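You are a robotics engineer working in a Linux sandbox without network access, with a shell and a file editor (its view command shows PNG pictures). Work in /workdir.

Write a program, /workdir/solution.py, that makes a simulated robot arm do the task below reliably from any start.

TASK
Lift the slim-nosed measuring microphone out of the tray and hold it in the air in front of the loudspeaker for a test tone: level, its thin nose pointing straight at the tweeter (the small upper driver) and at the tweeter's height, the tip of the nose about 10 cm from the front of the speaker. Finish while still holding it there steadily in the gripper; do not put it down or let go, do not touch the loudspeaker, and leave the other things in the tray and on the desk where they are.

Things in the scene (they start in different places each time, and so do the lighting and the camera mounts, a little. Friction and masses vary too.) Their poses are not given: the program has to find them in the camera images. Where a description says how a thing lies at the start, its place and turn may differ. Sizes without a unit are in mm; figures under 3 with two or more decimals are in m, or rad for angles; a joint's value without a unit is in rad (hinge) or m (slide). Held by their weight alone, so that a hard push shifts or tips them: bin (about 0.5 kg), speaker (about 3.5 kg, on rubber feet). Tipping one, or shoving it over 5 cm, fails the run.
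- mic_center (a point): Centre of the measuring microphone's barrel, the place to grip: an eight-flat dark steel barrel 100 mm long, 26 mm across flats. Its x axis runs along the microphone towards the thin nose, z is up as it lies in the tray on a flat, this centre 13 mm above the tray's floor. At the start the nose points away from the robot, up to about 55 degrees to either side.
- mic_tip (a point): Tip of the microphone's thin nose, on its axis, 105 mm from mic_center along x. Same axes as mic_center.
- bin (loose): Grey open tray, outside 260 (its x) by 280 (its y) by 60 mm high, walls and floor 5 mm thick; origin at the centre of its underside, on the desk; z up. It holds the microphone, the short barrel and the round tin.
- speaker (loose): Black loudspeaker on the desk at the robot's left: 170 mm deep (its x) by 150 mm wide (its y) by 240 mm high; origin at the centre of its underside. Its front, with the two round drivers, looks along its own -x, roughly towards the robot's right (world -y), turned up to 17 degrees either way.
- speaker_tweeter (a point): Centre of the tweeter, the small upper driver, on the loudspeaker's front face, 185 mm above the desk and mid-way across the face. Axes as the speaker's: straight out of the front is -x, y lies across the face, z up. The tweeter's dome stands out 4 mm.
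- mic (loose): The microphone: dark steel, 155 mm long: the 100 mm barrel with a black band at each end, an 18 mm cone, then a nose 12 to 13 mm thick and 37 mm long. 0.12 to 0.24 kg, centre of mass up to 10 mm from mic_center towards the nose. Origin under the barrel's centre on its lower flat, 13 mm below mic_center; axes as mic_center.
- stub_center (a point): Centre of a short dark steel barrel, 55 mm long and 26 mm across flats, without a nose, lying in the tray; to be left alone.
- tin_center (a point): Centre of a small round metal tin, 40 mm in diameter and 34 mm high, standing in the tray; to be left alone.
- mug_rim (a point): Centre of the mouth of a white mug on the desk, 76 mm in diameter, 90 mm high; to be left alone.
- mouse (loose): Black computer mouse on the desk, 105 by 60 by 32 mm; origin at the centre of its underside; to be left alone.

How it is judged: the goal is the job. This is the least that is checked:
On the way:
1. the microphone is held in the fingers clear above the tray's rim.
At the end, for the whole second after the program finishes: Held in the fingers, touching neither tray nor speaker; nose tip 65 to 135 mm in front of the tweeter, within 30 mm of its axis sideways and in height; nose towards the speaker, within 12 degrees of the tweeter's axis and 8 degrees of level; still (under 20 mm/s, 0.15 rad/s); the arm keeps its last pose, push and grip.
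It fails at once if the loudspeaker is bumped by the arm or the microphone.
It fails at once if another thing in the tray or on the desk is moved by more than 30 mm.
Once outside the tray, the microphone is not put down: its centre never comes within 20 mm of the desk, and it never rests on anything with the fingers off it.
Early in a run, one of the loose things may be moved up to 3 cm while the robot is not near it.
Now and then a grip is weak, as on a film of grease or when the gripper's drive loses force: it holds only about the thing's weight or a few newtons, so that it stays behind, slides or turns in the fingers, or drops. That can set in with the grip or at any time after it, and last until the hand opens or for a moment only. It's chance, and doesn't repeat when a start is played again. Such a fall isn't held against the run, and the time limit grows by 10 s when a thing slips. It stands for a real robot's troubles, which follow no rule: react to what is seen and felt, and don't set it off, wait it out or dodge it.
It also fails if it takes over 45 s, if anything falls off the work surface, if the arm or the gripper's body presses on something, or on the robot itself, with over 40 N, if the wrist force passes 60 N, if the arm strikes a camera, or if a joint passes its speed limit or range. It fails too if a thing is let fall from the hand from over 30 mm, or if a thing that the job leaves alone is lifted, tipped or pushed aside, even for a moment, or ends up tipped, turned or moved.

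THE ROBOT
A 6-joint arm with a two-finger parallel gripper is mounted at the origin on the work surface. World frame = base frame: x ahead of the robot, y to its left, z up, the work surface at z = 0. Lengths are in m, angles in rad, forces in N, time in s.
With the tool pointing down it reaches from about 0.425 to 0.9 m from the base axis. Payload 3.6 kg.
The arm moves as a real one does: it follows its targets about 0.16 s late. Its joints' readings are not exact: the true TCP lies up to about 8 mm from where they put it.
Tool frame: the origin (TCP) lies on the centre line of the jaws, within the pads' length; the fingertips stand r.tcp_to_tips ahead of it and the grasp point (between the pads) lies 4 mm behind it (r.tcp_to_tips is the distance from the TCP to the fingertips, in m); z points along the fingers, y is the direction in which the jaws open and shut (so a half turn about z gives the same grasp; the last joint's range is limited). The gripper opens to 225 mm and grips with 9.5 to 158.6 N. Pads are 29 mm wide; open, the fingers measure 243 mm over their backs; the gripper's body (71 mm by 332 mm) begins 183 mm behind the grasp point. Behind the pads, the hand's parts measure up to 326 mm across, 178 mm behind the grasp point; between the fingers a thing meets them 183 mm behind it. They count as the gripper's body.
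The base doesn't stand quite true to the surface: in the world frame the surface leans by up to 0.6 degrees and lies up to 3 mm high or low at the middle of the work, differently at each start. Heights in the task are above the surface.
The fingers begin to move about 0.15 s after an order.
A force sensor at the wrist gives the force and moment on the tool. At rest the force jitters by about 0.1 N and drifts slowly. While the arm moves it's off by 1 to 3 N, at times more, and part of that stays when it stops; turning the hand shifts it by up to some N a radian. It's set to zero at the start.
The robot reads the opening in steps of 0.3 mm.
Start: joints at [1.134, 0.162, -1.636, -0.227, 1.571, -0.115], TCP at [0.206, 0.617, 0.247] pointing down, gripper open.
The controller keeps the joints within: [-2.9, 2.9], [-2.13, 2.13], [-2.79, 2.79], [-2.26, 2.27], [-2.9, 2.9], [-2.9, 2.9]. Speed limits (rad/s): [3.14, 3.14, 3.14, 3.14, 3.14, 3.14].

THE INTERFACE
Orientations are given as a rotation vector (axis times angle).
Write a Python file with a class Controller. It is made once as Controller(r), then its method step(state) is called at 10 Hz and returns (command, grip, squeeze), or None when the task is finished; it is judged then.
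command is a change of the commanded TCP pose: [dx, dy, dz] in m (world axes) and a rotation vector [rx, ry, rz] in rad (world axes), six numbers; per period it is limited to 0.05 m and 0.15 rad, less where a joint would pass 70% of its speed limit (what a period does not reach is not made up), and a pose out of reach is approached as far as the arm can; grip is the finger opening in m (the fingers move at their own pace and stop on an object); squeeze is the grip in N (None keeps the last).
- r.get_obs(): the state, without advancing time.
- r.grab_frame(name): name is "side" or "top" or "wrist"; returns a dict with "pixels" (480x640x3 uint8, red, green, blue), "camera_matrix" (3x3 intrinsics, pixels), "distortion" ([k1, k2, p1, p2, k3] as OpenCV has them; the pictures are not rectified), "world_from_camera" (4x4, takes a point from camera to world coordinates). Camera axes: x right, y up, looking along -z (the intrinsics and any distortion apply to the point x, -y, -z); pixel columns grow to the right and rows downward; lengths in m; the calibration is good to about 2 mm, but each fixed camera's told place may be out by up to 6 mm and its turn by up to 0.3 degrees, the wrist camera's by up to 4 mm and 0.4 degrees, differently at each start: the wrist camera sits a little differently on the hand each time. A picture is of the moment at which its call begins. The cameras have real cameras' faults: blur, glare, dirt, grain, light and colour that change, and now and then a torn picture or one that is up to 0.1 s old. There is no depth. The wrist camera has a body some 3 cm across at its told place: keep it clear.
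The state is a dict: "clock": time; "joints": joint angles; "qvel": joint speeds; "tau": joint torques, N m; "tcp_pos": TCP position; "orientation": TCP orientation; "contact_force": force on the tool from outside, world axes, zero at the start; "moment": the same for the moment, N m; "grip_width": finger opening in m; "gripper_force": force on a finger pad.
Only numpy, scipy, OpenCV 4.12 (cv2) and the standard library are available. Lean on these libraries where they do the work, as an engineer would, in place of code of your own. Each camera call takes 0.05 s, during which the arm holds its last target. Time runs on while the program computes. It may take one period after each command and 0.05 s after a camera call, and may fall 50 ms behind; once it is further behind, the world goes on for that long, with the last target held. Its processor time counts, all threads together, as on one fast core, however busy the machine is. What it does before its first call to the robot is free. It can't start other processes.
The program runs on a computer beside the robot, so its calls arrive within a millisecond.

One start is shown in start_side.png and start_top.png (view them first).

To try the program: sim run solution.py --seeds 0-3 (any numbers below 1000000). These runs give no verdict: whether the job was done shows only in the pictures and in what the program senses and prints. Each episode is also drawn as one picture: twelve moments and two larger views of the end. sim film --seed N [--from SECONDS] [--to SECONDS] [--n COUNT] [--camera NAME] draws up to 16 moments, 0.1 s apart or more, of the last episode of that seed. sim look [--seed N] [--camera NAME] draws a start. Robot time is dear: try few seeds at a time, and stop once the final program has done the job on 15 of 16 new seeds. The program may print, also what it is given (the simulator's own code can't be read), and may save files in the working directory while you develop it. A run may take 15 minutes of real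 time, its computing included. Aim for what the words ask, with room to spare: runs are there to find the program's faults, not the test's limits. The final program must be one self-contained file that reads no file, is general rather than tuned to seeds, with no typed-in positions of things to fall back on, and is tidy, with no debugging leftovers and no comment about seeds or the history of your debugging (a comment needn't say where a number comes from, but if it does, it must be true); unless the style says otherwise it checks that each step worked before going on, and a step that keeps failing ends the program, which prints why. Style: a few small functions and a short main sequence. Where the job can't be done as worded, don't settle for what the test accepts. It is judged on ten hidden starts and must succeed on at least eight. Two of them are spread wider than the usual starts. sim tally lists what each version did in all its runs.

View /workdir/start_side.png

View /workdir/start_top.png

```bash
cd /workdir; ls -la; sim --help; sim run --help; sim look --help; sim film --help; nproc; python3 -c "import numpy,scipy,cv2;print(numpy.__version__,scipy.__version__,cv2.__version__)"
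```

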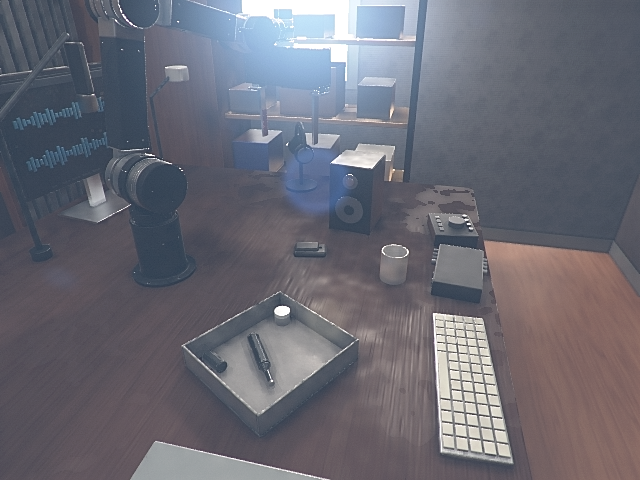

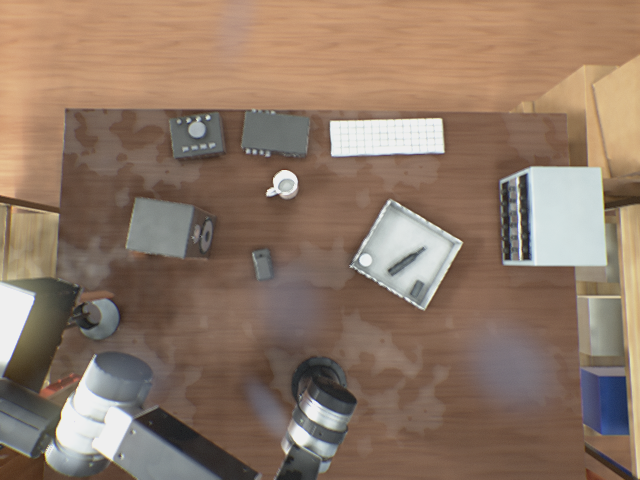

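```text
total 820
drwxr-xr-x  3 agent agent   4096 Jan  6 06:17 .
drwxr-xr-x 23 root  root    4096 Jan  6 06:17 ..
drwxr-xr-x  2 agent agent   4096 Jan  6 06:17 pics
-rw-r--r--  1 agent agent 415616 Jan  1  1970 start_side.png
-rw-r--r--  1 agent agent 408437 Jan  1  1970 start_top.png
usage: sim [-h] {run,look,film,tally} ...

positional arguments:
  {run,look,film,tally}

options:
  -h, --help            show this help message and exit
usage: sim run [-h] [--seeds SEEDS] [--film] program

positional arguments:
  program

options:
  -h, --help     show this help message and exit
  --seeds SEEDS
  --film
usage: sim look [-h] [--seed SEED] [--camera CAMERA]

options:
  -h, --help       show this help message and exit
  --seed SEED
  --camera CAMERA
usage: sim film [-h] [--seed SEED] [--from START] [--to STOP] [--n N]
                [--camera CAMERA]

options:
  -h, --help       show this help message and exit
  --seed SEED
  --from START
  --to STOP
  --n N
  --camera CAMERA
4
2.3.5 1.16.1 4.12.0
```

```bash
cd /workdir; for s in 1 2 3; do sim look --seed $s; done; sim look --seed 1 --camera wrist; ls pics; sim tally
```

```text
picture: /workdir/pics/look_1.png
picture: /workdir/pics/look_2.png
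picture: /workdir/pics/look_3.png
picture: /workdir/pics/look_4.png
look_1.png
look_2.png
look_3.png
look_4.png
no runs yet
```

View /workdir/pics/look_1.png

View /workdir/pics/look_2.png

View /workdir/pics/look_3.png

View /workdir/pics/look_4.png

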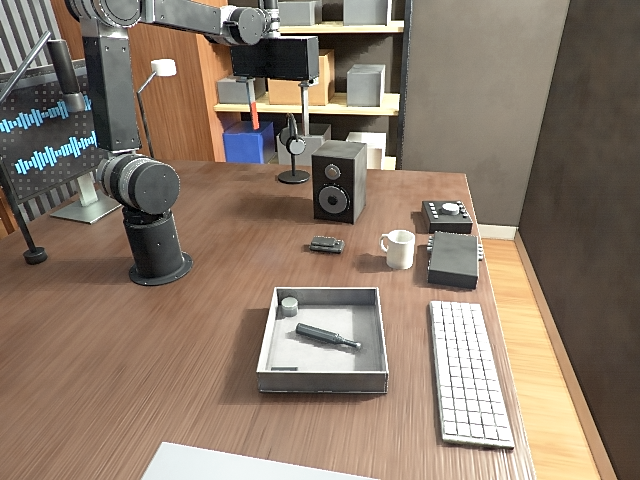

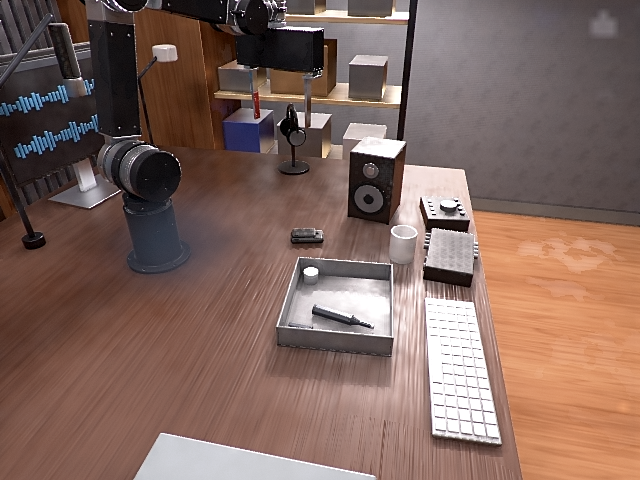

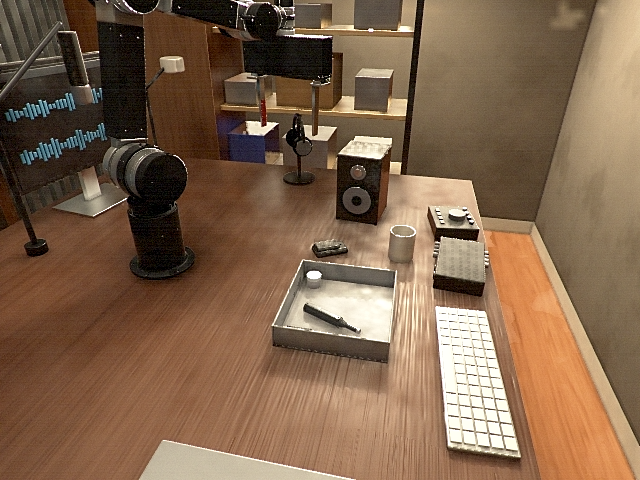

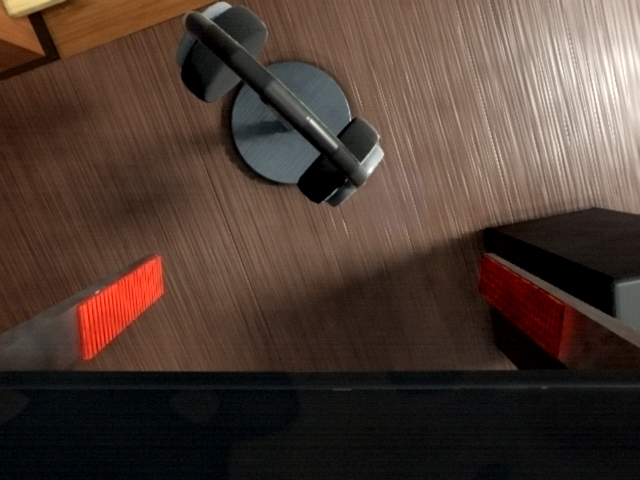

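```bash
cd /workdir; mkdir -p data; cat > dump.py <<'E'
import numpy as np, pickle, time, os
class Controller:
    def __init__(s,r):
        s.r=r
    def step(s,st):
        d={n:s.r.grab_frame(n) for n in ('side','top','wrist')}
        d['st']=st
        n=len(os.listdir('/workdir/data'))
        pickle.dump(d,open('/workdir/data/s%d_%d.pkl'%(n,time.time()*1000%1e6),'wb'))
        np.set_printoptions(precision=4,suppress=True)
        print(st, s.r.tcp_to_tips, [a for a in dir(s.r) if a[0]!='_'])
        for k in ('side','top','wrist'):
            print(k,{a:b for a,b in d[k].items() if a!='pixels'})
        return None
E
sim run dump.py --seeds 0-1; ls data pics
```

```text
seed 0: ran (1.45 s)
  peaks (forces smoothed over 0.04 s; joint_speed as a share of its limit): {'wrist_N': 0.27, 'joint_speed': 0.0}
  printed:
    {'clock': 0.0, 'joints': array([ 1.1337,  0.1618, -1.6363, -0.2264,  1.5708, -0.1153]), 'qvel': array([ 0.001 , -0.0004, -0.002 , -0.0015, -0.0016,  0.0001]), 'tau': array([ -0.0429, -59.9754,  40.7694, -11.1249,  -0.0548,   0.0235]), 'tcp_pos': array([0.2055, 0.6164, 0.246 ]), 'orientation': array([ 2.5483,  1.8366, -0.0013]), 'contact_force': array([0., 0., 0.]), 'moment': array([-0.0001, -0.001 ,  0.0006]), 'gripper_force': 0.0, 'grip_width': 0.22479600000000002} 0.008 ['Unreachable', 'get_obs', 'grab_frame', 'tcp_to_tips']
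    side {'camera_matrix': array([[432.1133,   0.    , 324.1533],
           [  0.    , 431.5667, 239.7867],
           [  0.    ,   0.    ,   1.    ]]), 'distortion': array([-0.0562,  0.0644,  0.0006,  0.0008, -0.0208]), 'world_from_camera': array([[ 0.9787, -0.1084,  0.1742,  0.698 ],
           [ 0.2049,  0.4761, -0.8552, -0.9688],
           [ 0.0098,  0.8727,  0.4881,  0.6875],
           [ 0.    ,  0.    ,  0.    ,  1.    ]])}
    top {'camera_matrix': array([[366.73,   0.  , 320.78],
           [  0.  , 366.79, 231.74],
           [  0.  ,   0.  ,   1.  ]]), 'distortion': array([-0.0328,  0.0366, -0.0002,  0.    , -0.0126]), 'world_from_camera': array([[-0.0074,  0.998 , -0.0636,  0.4259],
           [-1.    , -0.0076, -0.0029, -0.0008],
           [-0.0034,  0.0635,  0.998 ,  1.2693],
           [ 0.    ,  0.    ,  0.    ,  1.    ]])}
    wrist {'camera_matrix': array([[431.5467,   0.    , 319.5   ],
           [  0.    , 433.0933, 239.5   ],
           [  0.    ,   0.    ,   1.    ]]), 'distortion': array([-0.0654,  0.06  ,  0.    ,  0.    ,  0.    ]), 'world_from_camera': array([[ 0.9488,  0.3096,  0.0629,  0.2289],
           [-0.3159,  0.9295,  0.1902,  0.6957],
           [ 0.0004, -0.2003,  0.9797,  0.5335],
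           [ 0.    ,  0.    ,  0.    ,  1.    ]])}
seed 1: ran (1.45 s)
  peaks (forces smoothed over 0.04 s; joint_speed as a share of its limit): {'wrist_N': 0.26, 'joint_speed': 0.0}
  printed:
    {'clock': 0.0, 'joints': array([ 1.1337,  0.1618, -1.6363, -0.2264,  1.5708, -0.1153]), 'qvel': array([-0.0003,  0.0003, -0.0015, -0.0001,  0.0015,  0.0015]), 'tau': array([ -0.3749, -50.8504,  40.8883, -11.1559,  -0.0124,   0.0546]), 'tcp_pos': array([0.2054, 0.6164, 0.246 ]), 'orientation': array([ 2.5483,  1.8366, -0.0013]), 'contact_force': array([0., 0., 0.]), 'moment': array([0.0121, 0.0081, 0.0046]), 'gripper_force': 0.0, 'grip_width': 0.22479600000000002} 0.008 ['Unreachable', 'get_obs', 'grab_frame', 'tcp_to_tips']
    side {'camera_matrix': array([[432.1133,   0.    , 324.1533],
           [  0.    , 431.5667, 239.7867],
           [  0.    ,   0.    ,   1.    ]]), 'distortion': array([-0.0562,  0.0644,  0.0006,  0.0008, -0.0208]), 'world_from_camera': array([[ 0.9817, -0.0668,  0.1782,  0.7033],
           [ 0.1874,  0.5008, -0.845 , -0.9502],
           [-0.0328,  0.863 ,  0.5042,  0.7034],
           [ 0.    ,  0.    ,  0.    ,  1.    ]])}
    top {'camera_matrix': array([[366.73,   0.  , 320.78],
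           [  0.  , 366.79, 231.74],
           [  0.  ,   0.  ,   1.  ]]), 'distortion': array([-0.0328,  0.0366, -0.0002,  0.    , -0.0126]), 'world_from_camera': array([[-0.0202,  0.9977, -0.0654,  0.4189],
           [-0.9998, -0.0202, -0.0001,  0.0175],
           [-0.0015,  0.0654,  0.9979,  1.2882],
           [ 0.    ,  0.    ,  0.    ,  1.    ]])}
    wrist {'camera_matrix': array([[431.5467,   0.    , 319.5   ],
           [  0.    , 433.0933, 239.5   ],
           [  0.    ,   0.    ,   1.    ]]), 'distortion': array([-0.0654,  0.06  ,  0.    ,  0.    ,  0.    ]), 'world_from_camera': array([[ 0.9488,  0.3096,  0.0629,  0.2289],
           [-0.3159,  0.9295,  0.1902,  0.6957],
           [ 0.0004, -0.2003,  0.9797,  0.5335],
           [ 0.    ,  0.    ,  0.    ,  1.    ]])}
2 run
data:
s0_302125.pkl
s1_304048.pkl

pics:
look_1.png
look_2.png
look_3.png
look_4.png
```

```bash
cd /workdir; rm data/*; cat > dump.py <<'E'
import numpy as np, pickle, time, os
class Controller:
    def __init__(s,r):
        s.r=r
    def step(s,st):
        d={n:s.r.grab_frame(n) for n in ('side','top','wrist')}
        d['st']=st
        f='/workdir/data/t%s.pkl'%os.urandom(4).hex()
        pickle.dump(d,open(f,'wb')); print('FILE',f)
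        return None
E
sim run dump.py --seeds 0-15 > log; awk '/^seed/{s=$2+0} /FILE/{system("mv "$2" data/start"s".pkl")}' log; ls data
cat > m.py <<'E'
import pickle,cv2,numpy as np
D=[pickle.load(open(f'data/start{i}.pkl','rb')) for i in range(16)]
for n,(a,b,c,d) in dict(top=(80,340,80,560),side=(110,440,160,500)).items():
    im=[x[n]['pixels'][a:b,c:d,::-1] for x in D]
    cv2.imwrite(f'pics/{n}.png',np.vstack([np.hstack(im[i*4:i*4+4]) for i in range(4)]))
E
python3 m.py
```

View /workdir/pics/top.png

View /workdir/pics/side.png

```text
start0.pkl
start1.pkl
start10.pkl
start11.pkl
start12.pkl
start13.pkl
start14.pkl
start15.pkl
start2.pkl
start3.pkl
start4.pkl
start5.pkl
start6.pkl
start7.pkl
start8.pkl
start9.pkl
```

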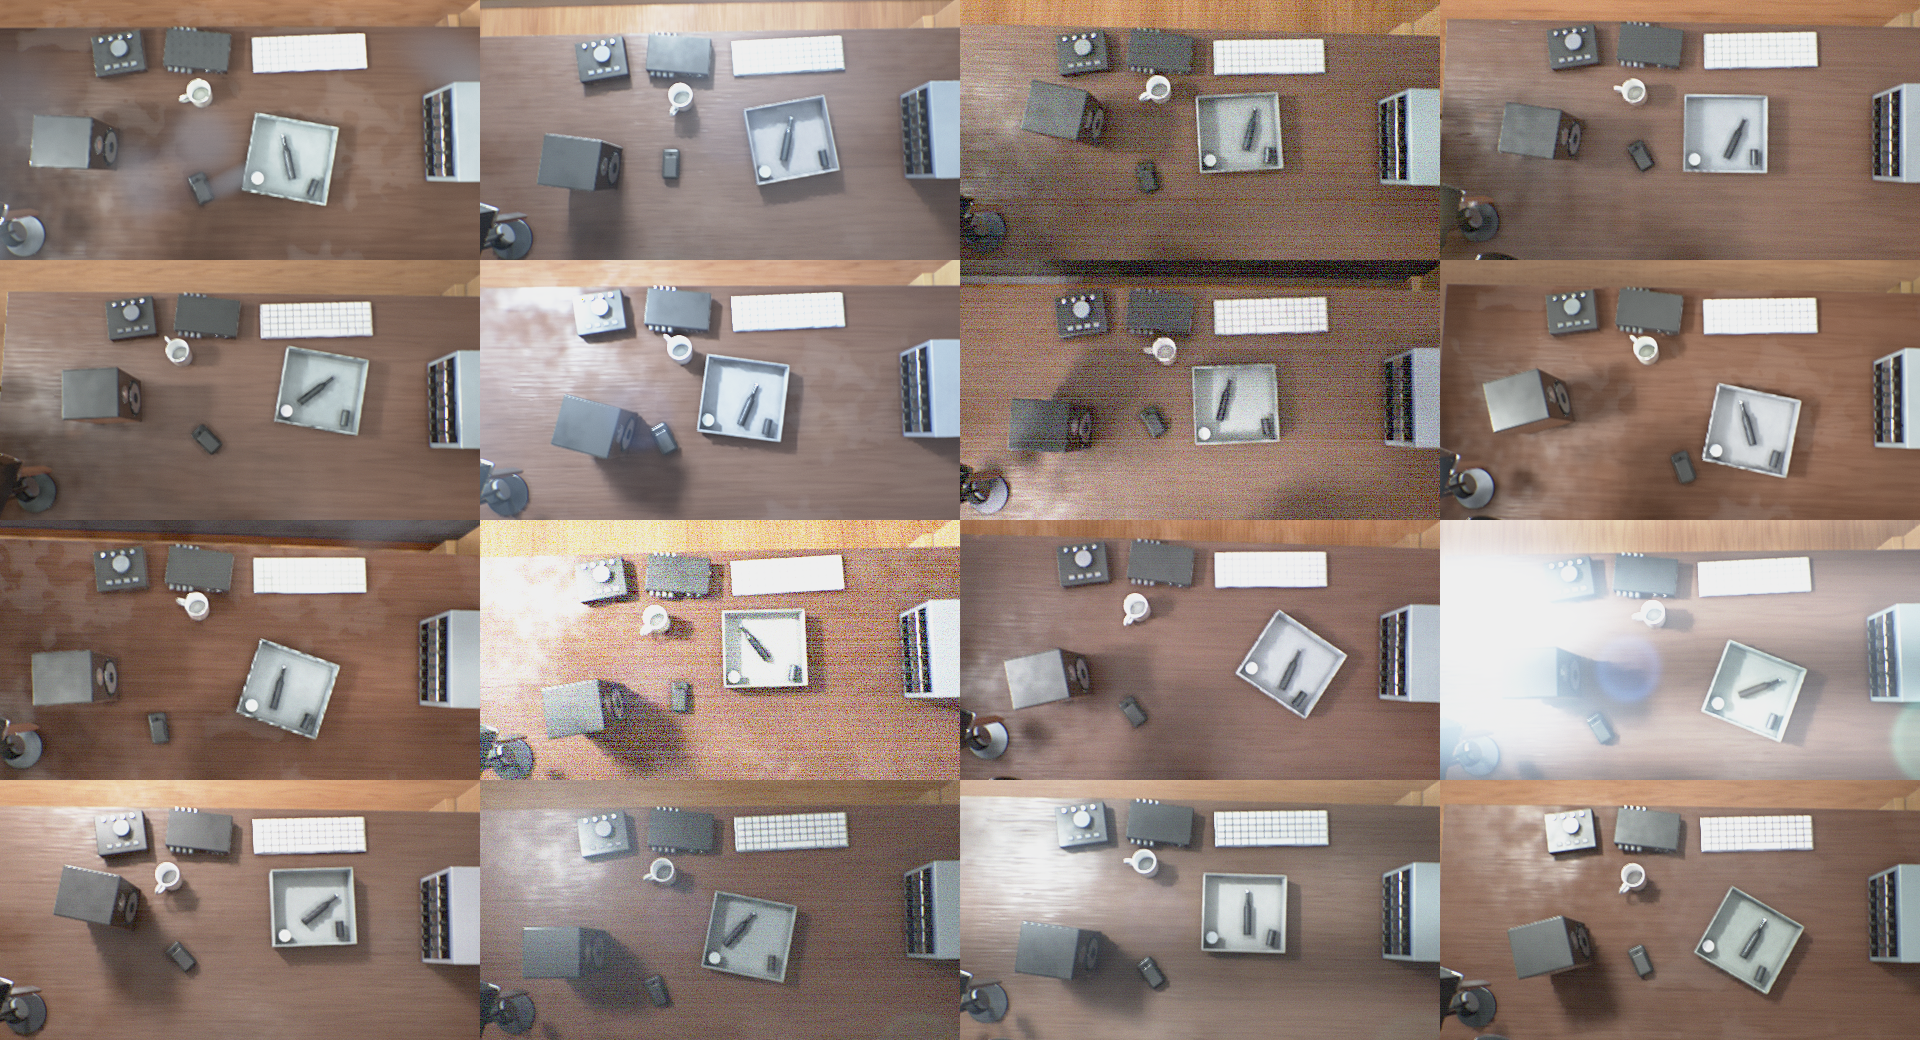

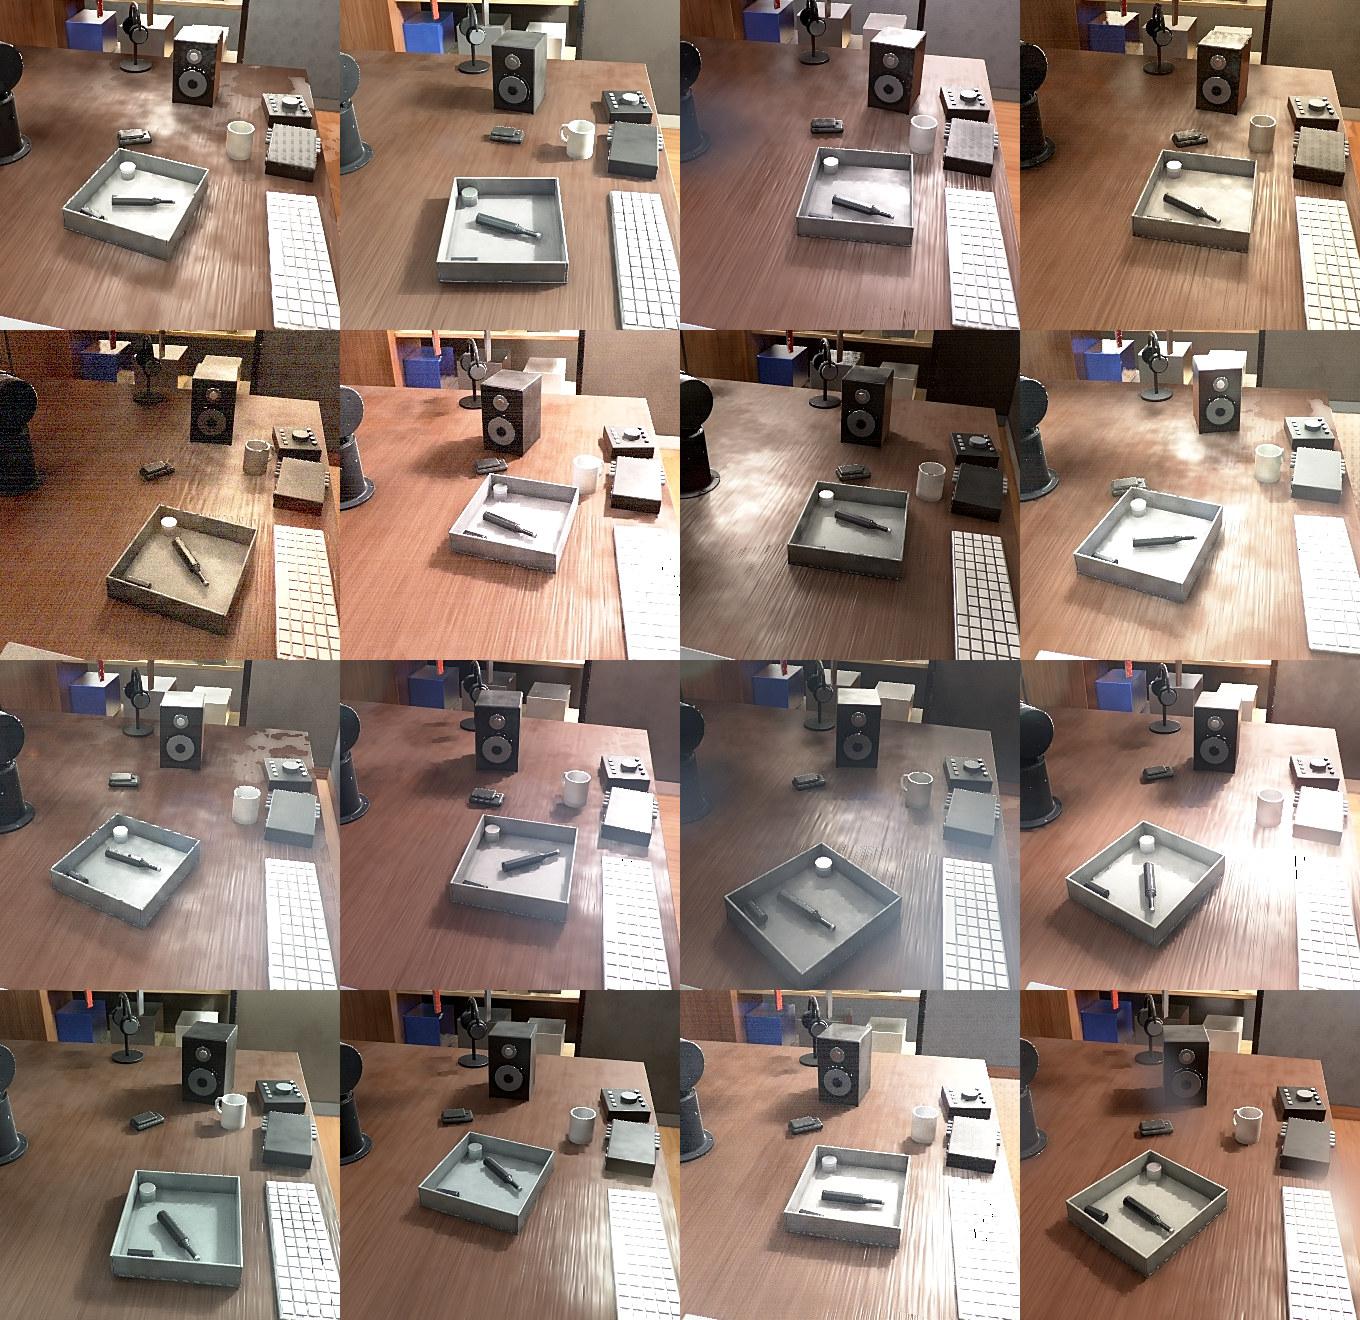

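```bash
cd /workdir; cat > m.py <<'E'
import pickle,cv2,numpy as np
D=[pickle.load(open(f'data/start{i}.pkl','rb')) for i in range(16)]
a=[cv2.resize(D[i]['side']['pixels'][125:245,300:420,::-1],None,fx=4,fy=4,interpolation=cv2.INTER_CUBIC) for i in (1,5,8,12)]
b=[cv2.resize(D[i]['side']['pixels'][280:400,260:380,::-1],None,fx=4,fy=4,interpolation=cv2.INTER_CUBIC) for i in (1,0,8,12)]
cv2.imwrite('pics/z.png',np.vstack([np.hstack(a),np.hstack(b)]))
E
python3 m.py
```

View /workdir/pics/z.png

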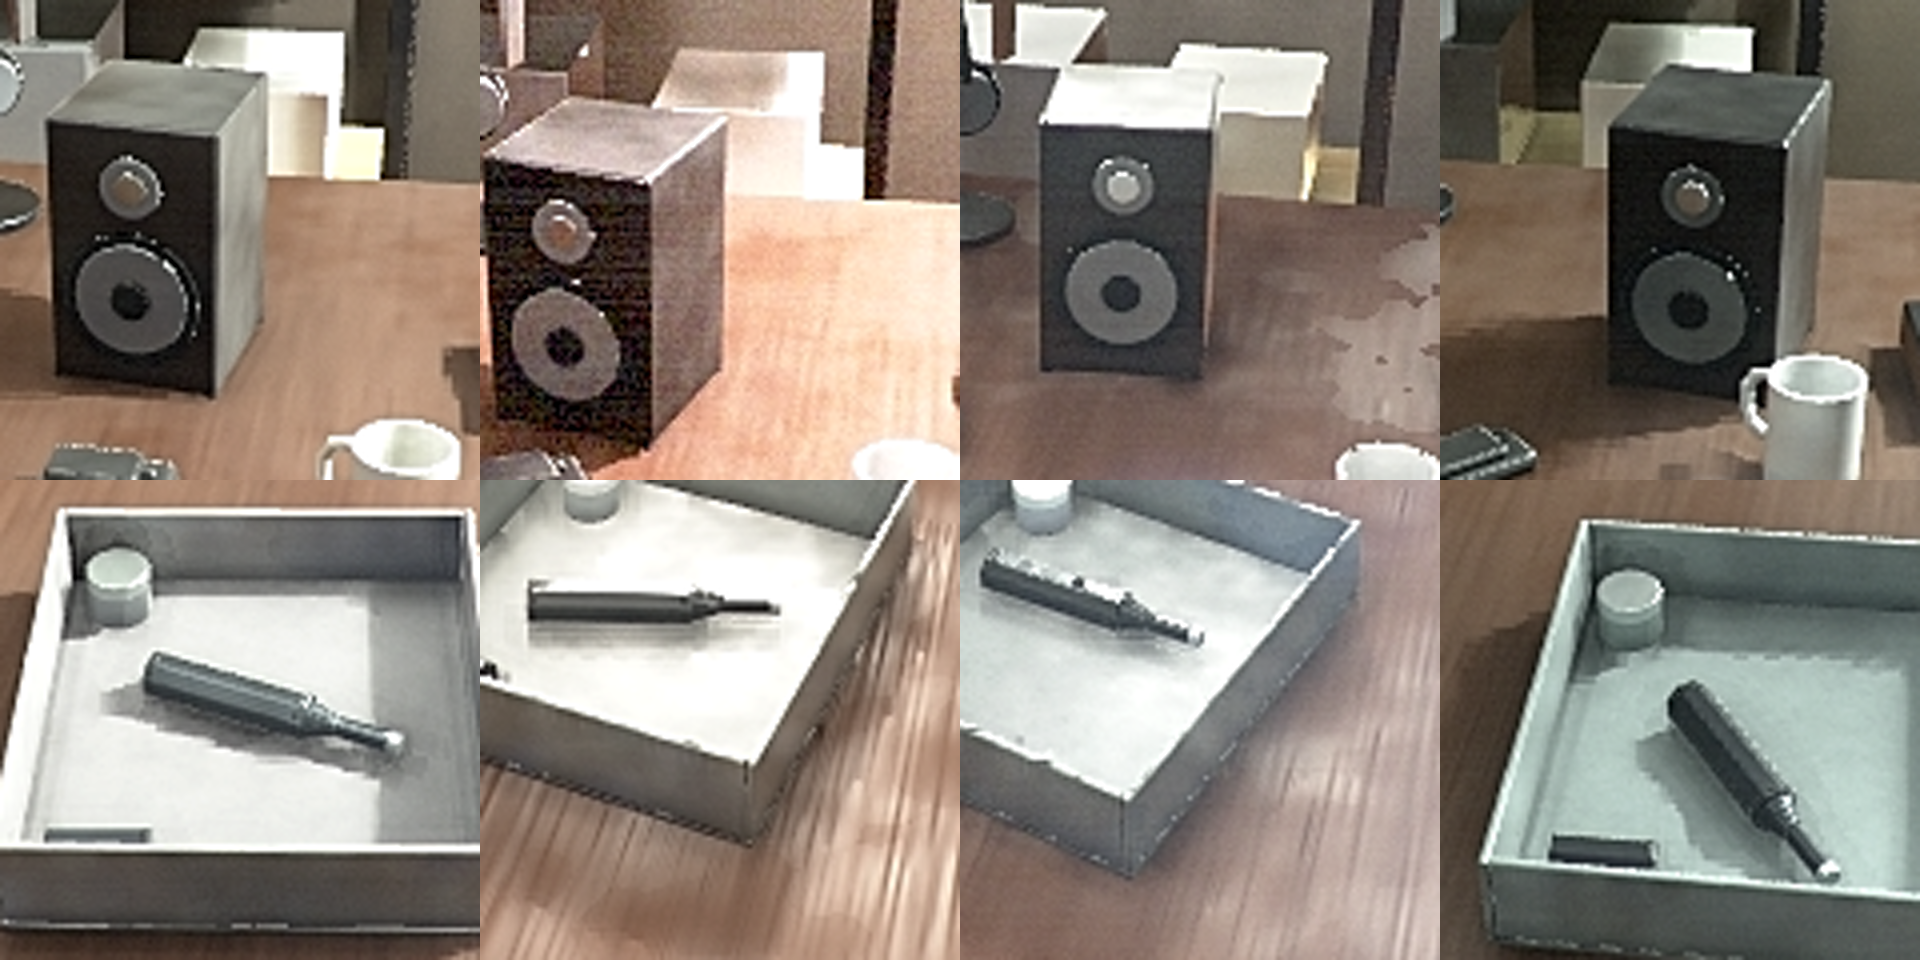

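```bash
cd /workdir; cat > vis.py <<'E'
import cv2
import numpy as np
from scipy.optimize import differential_evolution
from scipy.spatial.transform import Rotation

cv2.setNumThreads(1)
SPEAKER_DEPTH, SPEAKER_WIDTH, SPEAKER_HEIGHT, TWEETER_HEIGHT = 0.170, 0.150, 0.240, 0.185
MIC_PROFILE = np.array([(-0.050, 0.0135), (0.050, 0.0135), (0.068, 0.0062), (0.105, 0.0062)])

def turn(yaw, pitch=0.0):
    """Rotation with x at the given heading, raised by pitch; takes arrays too."""
    return Rotation.from_euler("ZY", np.stack(np.broadcast_arrays(yaw, -pitch), -1))

class View:
    def __init__(self, frame):
        self.frame = frame
        self.eye = frame["world_from_camera"][:3, 3]
        self.axes = frame["world_from_camera"][:3, :3] * [1, -1, -1]
        self.image = np.sqrt(frame["pixels"].astype(np.float32) + 4)
        self.cache = {}

    def project(self, points):
        c = (points.reshape(-1, 3) - self.eye).astype(np.float32) @ self.axes.astype(np.float32)
        depth = np.maximum(c[:, 2], 0.01)
        x, y = np.clip(c[:, 0] / depth, -1.2, 1.2), np.clip(c[:, 1] / depth, -1.2, 1.2)
        k1, k2, p1, p2, k3 = self.frame["distortion"].tolist()
        (fx, _, cx), (_, fy, cy), _ = self.frame["camera_matrix"].tolist()
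        r2 = x * x + y * y
        radial = 1 + r2 * (k1 + r2 * (k2 + r2 * k3))
        u = fx * (x * radial + 2 * p1 * x * y + p2 * (r2 + 2 * x * x)) + cx
        v = fy * (y * radial + 2 * p2 * x * y + p1 * (r2 + 2 * y * y)) + cy
        return u.reshape(points.shape[:-1]), v.reshape(points.shape[:-1])

    def edges(self, blur):
        """Per pixel: brightness gradient (2) and colour edge orientation (2), all saturating at length 1."""
        if blur not in self.cache:
            smooth = cv2.GaussianBlur(self.image, (0, 0), blur)
            gx, gy = cv2.Sobel(smooth, -1, 1, 0), cv2.Sobel(smooth, -1, 0, 1)
            mean = np.full((1, 3), 1 / 3)
            xx, yy, xy = (cv2.transform(g, mean) for g in (gx * gx, gy * gy, gx * gy))
            power = xx + yy
            power = power + 6 * np.median(power[::4, ::4]) + 0.3*cv2.blur(power, (int(8*blur)|1,)*2) + 1e-6
            size = np.sqrt(power)
            self.cache[blur] = cv2.merge([cv2.transform(gx, mean) / size, cv2.transform(gy, mean) / size,
                                          (xx - yy) / power, 2 * xy / power])
        return self.cache[blur]

    def support(self, points, along, polarity, blur):
        u, v = self.project(points)
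        u2, v2 = self.project(points + 0.002 * along)
        nx, ny = v - v2, u2 - u
        size = np.hypot(nx, ny) + 1e-6
        nx, ny = nx / size, ny / size
        gx, gy, c2, s2 = cv2.split(cv2.remap(self.edges(blur), u, v, cv2.INTER_LINEAR))
        return np.where(polarity == 0, c2 * (nx * nx - ny * ny) + s2 * 2 * nx * ny, polarity * (gx * nx + gy * ny))

def speaker_model():
    """origin: foot of front face centre; x into the box"""
    rows = []
    d, w, h = SPEAKER_DEPTH, SPEAKER_WIDTH / 2, SPEAKER_HEIGHT
    front, left, right, top = (-1, 0, 0), (0, 1, 0), (0, -1, 0), (0, 0, 1)
    def line(a, b, f1, f2):
        a, b = np.array(a), np.array(b)
        for s in np.linspace(0.06, 0.94, 10):
            rows.append([*(a + s * (b - a)), *((b - a) / np.linalg.norm(b - a)), *f1, *f2, 0])
    line((0, -w, h), (0, w, h), top, top)
    line((d, -w, h), (d, w, h), top, top)
    line((0, -w, 0.003), (0, w, 0.003), front, front)
    for y, side in ((w, left), (-w, right)):
        line((0, y, h), (d, y, h), top, top)
        line((0, y, 0), (0, y, h), front, side)
    for z, radius, pol, n in RINGS:
        for a in np.arange(n) * 2 * np.pi / n:
            rows.append([-0.002, radius * np.cos(a), z + radius * np.sin(a), 0, -np.sin(a), np.cos(a), *front, *front, pol])
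    rows = np.array(rows, np.float32)
    return rows[:, :3], rows[:, 3:6], rows[:, 6:9], rows[:, 9:12], rows[:, 12]
RINGS=((0.185,0.027,1,10),(0.08,0.052,1,16),(0.08,0.018,-1,6))
SPK = speaker_model()

def speaker_score(views, poses, blur):
    P, T, F1, F2, pol = SPK
    Rt = turn(poses[:, 3]).inv().as_matrix().astype(np.float32)
    pts, along = P @ Rt + poses[:, None, :3].astype(np.float32), T @ Rt
    total = 0
    for view in views:
        eye = np.einsum("mij,mj->mi", Rt, view.eye - poses[:, :3])
        seen = (eye @ F1.T > (P * F1).sum(1)) | (eye @ F2.T > (P * F2).sum(1))
        total = total + (view.support(pts, along, pol, blur) * seen).mean(1)
    return total / len(views)

def best_fit(score, guess, span, iters=30):
    guess, span = np.array(guess, float), np.array(span, float)
    fit = differential_evolution(lambda x: -score(x.T), np.c_[guess - span, guess + span], x0=guess, popsize=24, maxiter=iters, tol=0.001,
                                 vectorized=True, updating="deferred", polish=False, rng=0, recombination=0.9)
    return fit.x, -fit.fun
E
cat > t1.py <<'E'
from vis import *
import pickle,time
np.set_printoptions(precision=4,suppress=True,linewidth=150)
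ims=[];faces=[]
for i in range(16):
    d=pickle.load(open(f'data/start{i}.pkl','rb')); t=time.process_time()
    V=[View(d['side']),View(d['top'])]
    g=np.stack(np.meshgrid(np.arange(.3,.85,.012),np.arange(.12,.65,.018),[0.],np.radians([76,90,104])),-1).reshape(-1,4)
    s=speaker_score(V,g,2.0); p=g[s.argmax()]
    far=np.linalg.norm(g[:,:2]-p[:2],axis=1)>.06
    t1=time.process_time()-t
    q,sc=best_fit(lambda x:speaker_score(V,x,1.2),p,[.025,.035,.012,.3])
    t2=time.process_time()-t
    o=[best_fit(lambda x:speaker_score([v],x,1.0),q,[.02,.03,1e-5,.15]) for v in V]
    print(i,'%.2f %.2f'%(s.max(),s[far].max()),q,'%.2f'%sc,[((a-q)*[1e3,1e3,0,57]).round(1) for a,b in o],[round(b,2) for a,b in o],'%.2f %.2f'%(t1,t2))
    row=[]
    for v,(a,_) in zip(V,o):
        P=turn(q[3]).apply(SPK[0])+q[:3];u,w=v.project(P)
        c=np.array([u.mean(),w.mean()]).astype(int)-60
        im=cv2.resize(v.frame['pixels'][c[1]:c[1]+120,c[0]:c[0]+120,::-1],None,fx=2,fy=2)
        for x,y in zip(u,w): cv2.circle(im,(int((x-c[0])*2+1),int((y-c[1])*2+1)),1,(0,255,0),-1)
        row.append(im)
    ims.append(np.hstack(row))
    a=o[0][0];Y,Z=np.meshgrid(np.arange(.1,-.1,-.0005),np.arange(.27,-.03,-.0005))
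    P=(turn(a[3]).apply(np.c_[0*Y.ravel(),Y.ravel(),Z.ravel()])+a[:3]).reshape(*Y.shape,3)
    faces.append(cv2.remap(d['side']['pixels'],*V[0].project(P),cv2.INTER_CUBIC))
cv2.imwrite('pics/z.png',np.vstack([np.hstack(ims[i*4:i*4+4]) for i in range(4)]))
f=np.mean(faces,0); cv2.imwrite('pics/f.png',np.clip(f[...,::-1]*1.6,0,255))
E
python3 t1.py
```

View /workdir/pics/z.png

View /workdir/pics/f.png

```text
0 0.58 0.19 [0.5162 0.4256 0.0084 1.5002] 0.70 [array([-1.8, -1. ,  0. ,  2.9]), array([3.4, 0.3, 0. , 0.6])] [np.float64(0.76), np.float64(0.69)] 0.83 1.20
1 0.51 0.15 [ 0.4572  0.3764 -0.0106  1.4251] 0.69 [array([ 1. ,  3.1, -0. , -0.4]), array([-4.1,  0.5,  0. ,  0.5])] [np.float64(0.74), np.float64(0.71)] 0.80 1.19
2 0.60 0.16 [0.5899 0.3501 0.0033 1.3808] 0.60 [array([-0.4, -0.9, -0. ,  1.3]), array([ 1.3, -0.3, -0. , -0.9])] [np.float64(0.77), np.float64(0.4)] 0.78 1.18
3 0.54 0.15 [ 0.5171  0.3893 -0.0078  1.4526] 0.71 [array([ 1.2,  2.2, -0. ,  0.7]), array([-1.1, -0.7,  0. , -0.9])] [np.float64(0.76), np.float64(0.66)] 0.75 1.14
4 0.45 0.23 [0.5456 0.379  0.005  1.6258] 0.69 [array([-0.6,  0.8, -0. , -0.2]), array([ 1.3, -0.1, -0. , -0.7])] [np.float64(0.68), np.float64(0.69)] 0.62 1.04
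5 0.50 0.15 [0.4214 0.3094 0.0061 1.2933] 0.66 [array([-1.3,  0.4, -0. , -0.4]), array([ 1.1, -0.4, -0. ,  0.5])] [np.float64(0.76), np.float64(0.58)] 0.74 1.12
6 0.44 0.15 [0.4541 0.3809 0.0042 1.5573] 0.50 [array([ 1.3,  5.1, -0. ,  0.7]), array([-6.3, -0.8, -0. , -2.5])] [np.float64(0.69), np.float64(0.35)] 0.80 1.19
7 0.51 0.18 [0.5269 0.416  0.0088 1.8734] 0.70 [array([-1.2,  0.5,  0. ,  0.2]), array([ 1.2,  0.1, -0. ,  0.3])] [np.float64(0.68), np.float64(0.73)] 0.62 1.06
8 0.52 0.15 [ 0.4658  0.4246 -0.006   1.6271] 0.69 [array([-0.9,  1.7, -0. , -0.6]), array([ 0.6,  0.1, -0. ,  0.6])] [np.float64(0.72), np.float64(0.67)] 0.94 1.34
9 0.45 0.13 [0.4026 0.3539 0.0012 1.7009] 0.48 [array([-1.9,  0.8, -0. , -0.4]), array([10.6,  2.4, -0. ,  0.3])] [np.float64(0.76), np.float64(0.36)] 0.92 1.36
10 0.48 0.29 [0.4592 0.3903 0.012  1.8233] 0.70 [array([-1.9,  6.5,  0. , -0.2]), array([ 0.6, -1.1,  0. ,  0.7])] [np.float64(0.78), np.float64(0.66)] 0.88 1.32
11 0.40 0.14 [0.4934 0.3837 0.0006 1.6077] 0.49 [array([ 1.7,  2.8, -0. ,  0.6]), array([-4.2, -1.1,  0. ,  0.9])] [np.float64(0.73), np.float64(0.36)] 0.93 1.32
12 0.54 0.14 [ 0.5693  0.3703 -0.0012  1.3699] 0.61 [array([-1.8,  0. , -0. , -0.2]), array([ 9.1, -0.8,  0. ,  1.1])] [np.float64(0.71), np.float64(0.67)] 0.76 1.23
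13 0.51 0.14 [0.4324 0.4221 0.0057 1.5434] 0.53 [array([-1.9, -0.2,  0. , -0.6]), array([3.4, 0.8, 0. , 1.6])] [np.float64(0.76), np.float64(0.32)] 0.67 1.04
14 0.36 0.12 [ 0.3972  0.3676 -0.0108  1.4565] 0.62 [array([-0.9,  0.5,  0. , -0.3]), array([ 0.6, -0.2,  0. ,  0.1])] [np.float64(0.73), np.float64(0.52)] 0.70 1.13
15 0.48 0.17 [ 0.4503  0.3521 -0.0012  1.8255] 0.63 [array([-0.8,  0.7,  0. , -0.7]), array([ 0.9,  0.4, -0. ,  1.8])] [np.float64(0.67), np.float64(0.61)] 0.80 1.23
[ WARN:0@11.479] global loadsave.cpp:1063 imwrite_ Unsupported depth image for selected encoder is fallbacked to CV_8U.
```

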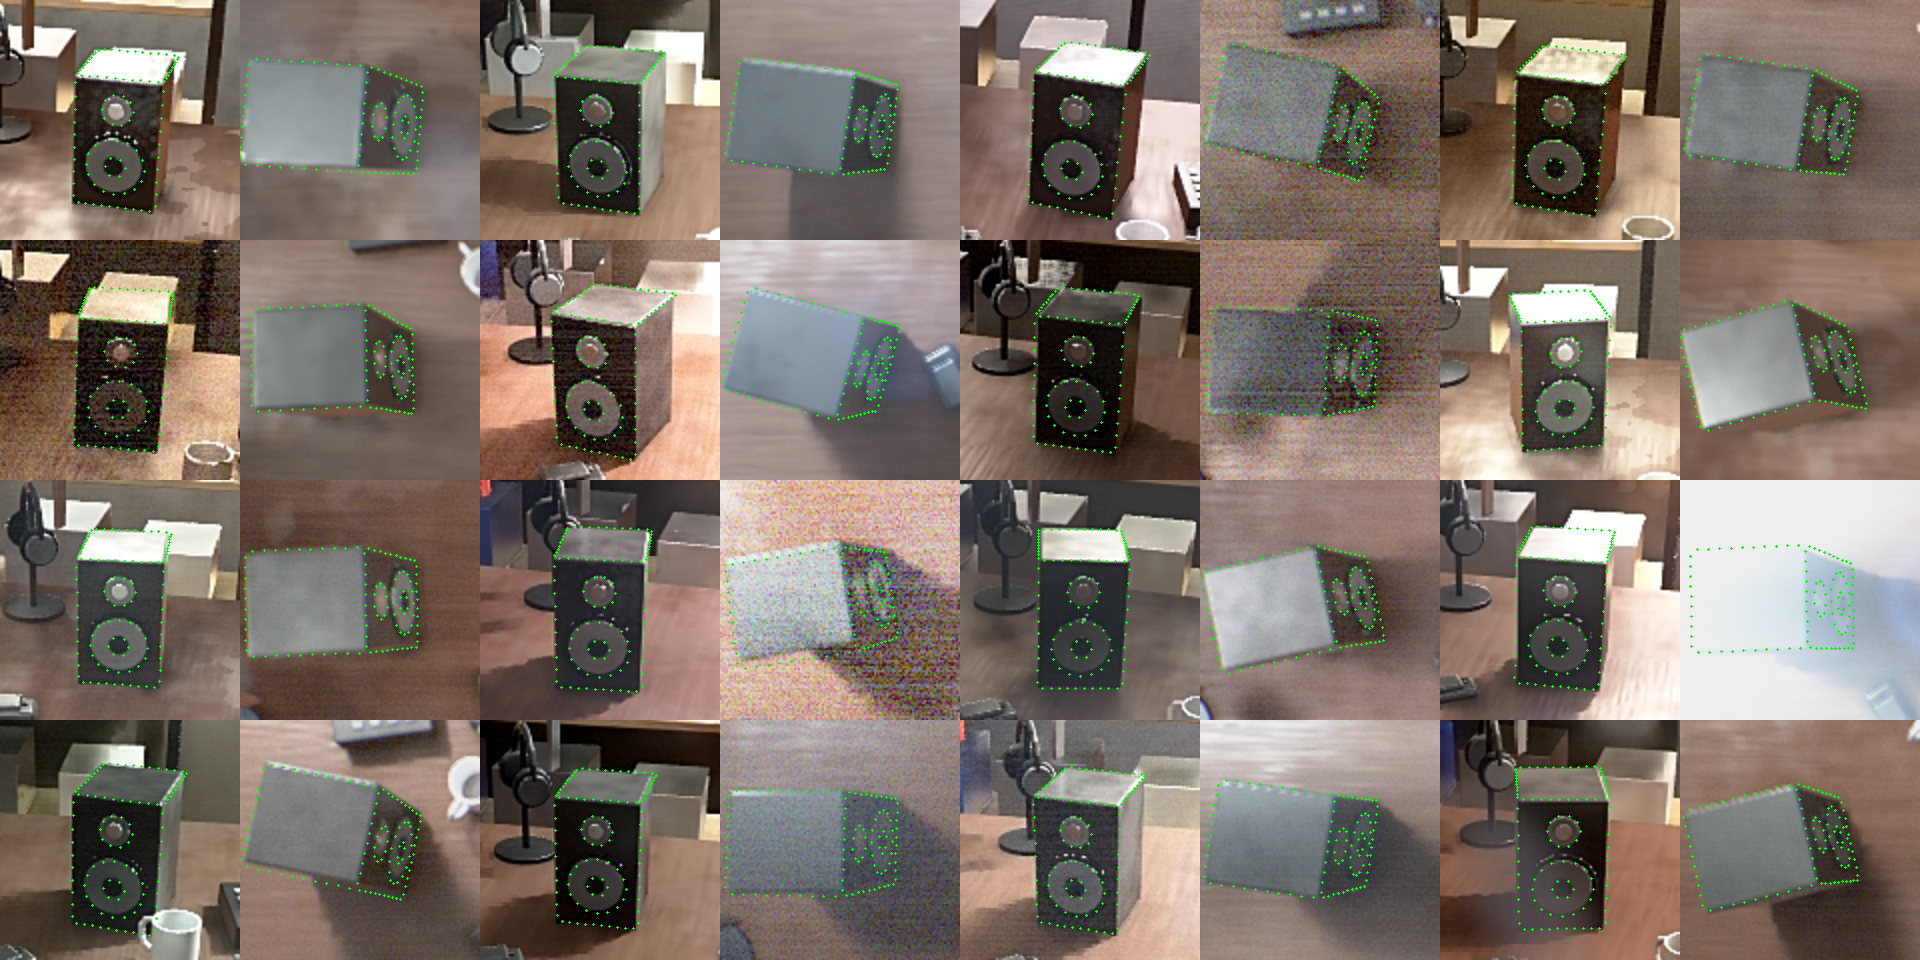

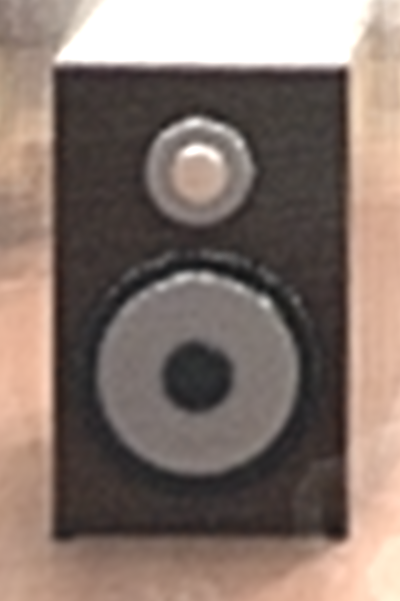

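```bash
cd /workdir; sed -i 's/(0.08,0.052,1,16),(0.08,0.018,-1,6)/(0.083,0.051,1,16),(0.083,0.018,-1,6)/' vis.py; cat >> vis.py <<'E'

def mic_outline(eye, centres, axes):
    """Silhouette points and tangents (M x N x 3)"""
    sight = eye - centres
    side = np.cross(sight, axes)
    side /= np.linalg.norm(side, axis=1, keepdims=True)
    bulge = np.cross(axes, side) * np.sign(((sight+0.05*axes) * axes).sum(1, keepdims=True))
    basis = np.stack([axes, side, bulge], 1)
    return centres[:, None] + MIC[0] @ basis, MIC[1] @ basis

def mic_model():
    rows = []
    for (x0, r0), (x1, r1), n in zip(MIC_PROFILE, MIC_PROFILE[1:], (12, 4, 8)):
        for s in (np.arange(n) + 0.5) / n:
            for side in (1, -1):
                t = np.array([side * (x1 - x0), r1 - r0, 0]); t/=np.linalg.norm(t)
                rows.append([x0 + s * (x1 - x0), side * (r0 + s * (r1 - r0)), 0, *t, 1])
    for (x, r), end, n in ((MIC_PROFILE[0], -1, 7), (MIC_PROFILE[-1], 1, 3)):
        for a in np.linspace(-0.7, 0.7, n):
            rows.append([x, r * np.sin(a), -end * r * np.cos(a), 0, -end * np.cos(a), -np.sin(a), end < 0])
    rows = np.array(rows)
    return rows[:, :3], rows[:, 3:6], rows[:, 6]
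MIC = mic_model()

def heading(yaw, pitch=0.0):
    return np.stack(np.broadcast_arrays(np.cos(yaw)*np.cos(pitch), np.sin(yaw)*np.cos(pitch), np.sin(pitch)), -1)

def mic_score(view, poses, blur, pol=-1):
    pts, along = mic_outline(view.eye, poses[:, :3], heading(poses[:, 3]))
    return view.support(pts, along, pol*MIC[2], blur).mean(1)

def mic_candidates(view, yaws, blur, z=0.018, step=0.003):
    x, y = np.meshgrid(np.arange(0.25, 0.95, step), np.arange(-0.7, 0.4, step), indexing="ij")
    u, v = view.project(np.dstack([x, y, np.full_like(x, z)]))
    plan = cv2.remap(cv2.GaussianBlur(view.image.mean(2),(0,0),blur), u, v, cv2.INTER_LINEAR, borderMode=cv2.BORDER_REPLICATE)
    plan = cv2.GaussianBlur(plan,(0,0),0.8)
    ga, gb = cv2.Sobel(plan, -1, 0, 1), cv2.Sobel(plan, -1, 1, 0)
    p = ga*ga+gb*gb
    size = np.sqrt(p + 0.3*cv2.blur(p,(9,9)) + 4.0)
    ga, gb = ga/size, gb/size
    pad=40
    A, B = np.pad(ga,pad), np.pad(gb,pad)
    H,W=ga.shape
    maps=[]
    for yaw in yaws:
        R=turn(yaw); P=np.round(R.apply(MIC[0]*[1,1,0])/step).astype(int)+pad; T=R.apply(MIC[1])
        m=np.zeros_like(ga)
        for (i,j,_),(a,b,_),w in zip(P,T,MIC[2]):
            if w: m+=np.float32(-b)*A[i:i+H,j:j+W]+np.float32(a)*B[i:i+H,j:j+W]
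        maps.append(m/len(P))
    maps=np.array(maps); best=maps.max(0); out=[]
    for _ in range(3):
        i,j=np.unravel_index(best.argmax(),best.shape)
        out.append((np.array([x[i,j],y[i,j],z,yaws[maps[:,i,j].argmax()]]),best[i,j]))
        best[np.hypot(x-x[i,j],y-y[i,j])<0.06]=-1
    return out
E
cat > t2.py <<'E'
from vis import *
import pickle,time
np.set_printoptions(precision=3,suppress=True,linewidth=170)
for i in range(16):
    d=pickle.load(open(f'data/start{i}.pkl','rb'))
    for n in ('top','side'):
        t=time.process_time();v=View(d[n])
        c=mic_candidates(v,np.radians(np.arange(-84,85,6)),.5); t1=time.process_time()-t
        q,s=best_fit(lambda x:mic_score(v,x,1.0),c[0][0],[.012,.012,1e-5,.12])
        print(i,n,c[0][0],np.array([s for _,s in c]),q,'%.2f'%s,'%.2f %.2f'%(t1,time.process_time()-t))
E
python3 t2.py
```

```text
0 top [ 0.469 -0.646  0.018  0.   ] [0.728 0.692 0.684] [ 0.467 -0.649  0.018  0.011] 0.58 0.42 0.52
0 side [ 0.454 -0.166  0.018  0.209] [0.825 0.686 0.669] [ 0.456 -0.166  0.018  0.228] 0.78 0.40 0.52
1 top [ 0.463 -0.637  0.018  0.   ] [0.656 0.642 0.621] [ 0.461 -0.636  0.018  0.002] 0.67 0.39 0.51
1 side [ 0.502 -0.409  0.018  0.209] [0.736 0.704 0.676] [ 0.503 -0.404  0.018  0.123] 0.66 0.43 0.54
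2 top [ 0.472 -0.646  0.018  0.   ] [0.748 0.747 0.706] [ 0.47  -0.646  0.018 -0.013] 0.52 0.42 0.53
2 side [ 0.562 -0.169  0.018 -0.209] [0.844 0.633 0.627] [ 0.565 -0.171  0.018 -0.161] 0.76 0.46 0.58
3 top [ 0.508 -0.148  0.018 -0.419] [0.822 0.744 0.695] [ 0.507 -0.147  0.018 -0.421] 0.88 0.44 0.52
3 side [ 0.508 -0.151  0.018 -0.419] [0.824 0.695 0.669] [ 0.513 -0.157  0.018 -0.378] 0.76 0.43 0.53
4 top [ 0.571 -0.214  0.018 -0.942] [0.816 0.745 0.686] [ 0.572 -0.216  0.018 -0.937] 0.89 0.41 0.48
4 side [ 0.721 -0.277  0.018  1.466] [0.742 0.698 0.64 ] [ 0.721 -0.268  0.018  1.478] 0.63 0.40 0.51
5 top [ 0.64  -0.166  0.018  1.361] [0.751 0.738 0.691] [ 0.64  -0.165  0.018  1.355] 0.79 0.41 0.49
5 side [ 0.49  -0.091  0.018 -0.314] [0.725 0.688 0.654] [ 0.492 -0.081  0.018 -0.428] 0.86 0.43 0.53
6 top [ 0.523 -0.076  0.018 -0.209] [0.774 0.716 0.686] [ 0.522 -0.074  0.018 -0.24 ] 0.72 0.42 0.50
6 side [ 0.523 -0.07   0.018 -0.209] [0.763 0.683 0.613] [ 0.529 -0.07   0.018 -0.232] 0.75 0.40 0.48
7 top [ 0.466 -0.649  0.018  0.   ] [0.772 0.755 0.711] [ 0.465 -0.649  0.018  0.001] 0.64 0.43 0.56
7 side [ 0.439 -0.208  0.018  0.314] [0.845 0.702 0.678] [ 0.443 -0.213  0.018  0.388] 0.79 0.43 0.56
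8 top [ 0.463 -0.655  0.018  0.   ] [0.771 0.769 0.713] [ 0.462 -0.654  0.018 -0.011] 0.64 0.41 0.51
8 side [ 0.421 -0.142  0.018 -0.209] [0.794 0.629 0.619] [ 0.424 -0.142  0.018 -0.219] 0.79 0.45 0.58
9 top [ 0.472 -0.649  0.018  0.   ] [0.735 0.732 0.678] [ 0.471 -0.649  0.018  0.02 ] 0.52 0.44 0.56
9 side [ 0.58  -0.133  0.018  0.628] [0.765 0.579 0.565] [ 0.584 -0.141  0.018  0.738] 0.74 0.47 0.59
10 top [ 0.466 -0.304  0.018 -0.419] [0.805 0.755 0.737] [ 0.466 -0.303  0.018 -0.423] 0.87 0.44 0.53
10 side [ 0.463 -0.298  0.018 -0.419] [0.634 0.501 0.496] [ 0.469 -0.304  0.018 -0.387] 0.70 0.45 0.58
11 top [ 0.436 -0.22   0.018 -1.257] [0.739 0.648 0.572] [ 0.433 -0.217  0.018 -1.243] 0.82 0.45 0.55
11 side [ 0.439 -0.253  0.018 -1.152] [0.688 0.593 0.587] [ 0.439 -0.253  0.018 -1.169] 0.63 0.43 0.57
12 top [ 0.565 -0.244  0.018 -0.942] [0.774 0.715 0.697] [ 0.565 -0.246  0.018 -0.923] 0.84 0.45 0.54
12 side [ 0.556 -0.238  0.018 -0.942] [0.748 0.604 0.568] [ 0.563 -0.247  0.018 -0.891] 0.82 0.45 0.57
13 top [ 0.49  -0.028  0.018 -0.838] [0.722 0.682 0.639] [ 0.49  -0.029  0.018 -0.818] 0.68 0.44 0.56
13 side [ 0.475 -0.028  0.018 -0.733] [0.74  0.657 0.61 ] [ 0.482 -0.03   0.018 -0.749] 0.79 0.44 0.56
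14 top [ 0.517 -0.154  0.018  0.   ] [0.753 0.75  0.691] [ 0.516 -0.153  0.018 -0.04 ] 0.83 0.42 0.51
14 side [ 0.52  -0.166  0.018  0.   ] [0.796 0.69  0.608] [ 0.52  -0.163  0.018  0.002] 0.82 0.44 0.53
15 top [0.811 0.329 0.018 0.209] [0.727 0.725 0.719] [0.814 0.33  0.018 0.191] 0.76 0.43 0.54
15 side [ 0.445 -0.211  0.018 -0.628] [0.723 0.646 0.629] [ 0.451 -0.217  0.018 -0.558] 0.86 0.46 0.57
```

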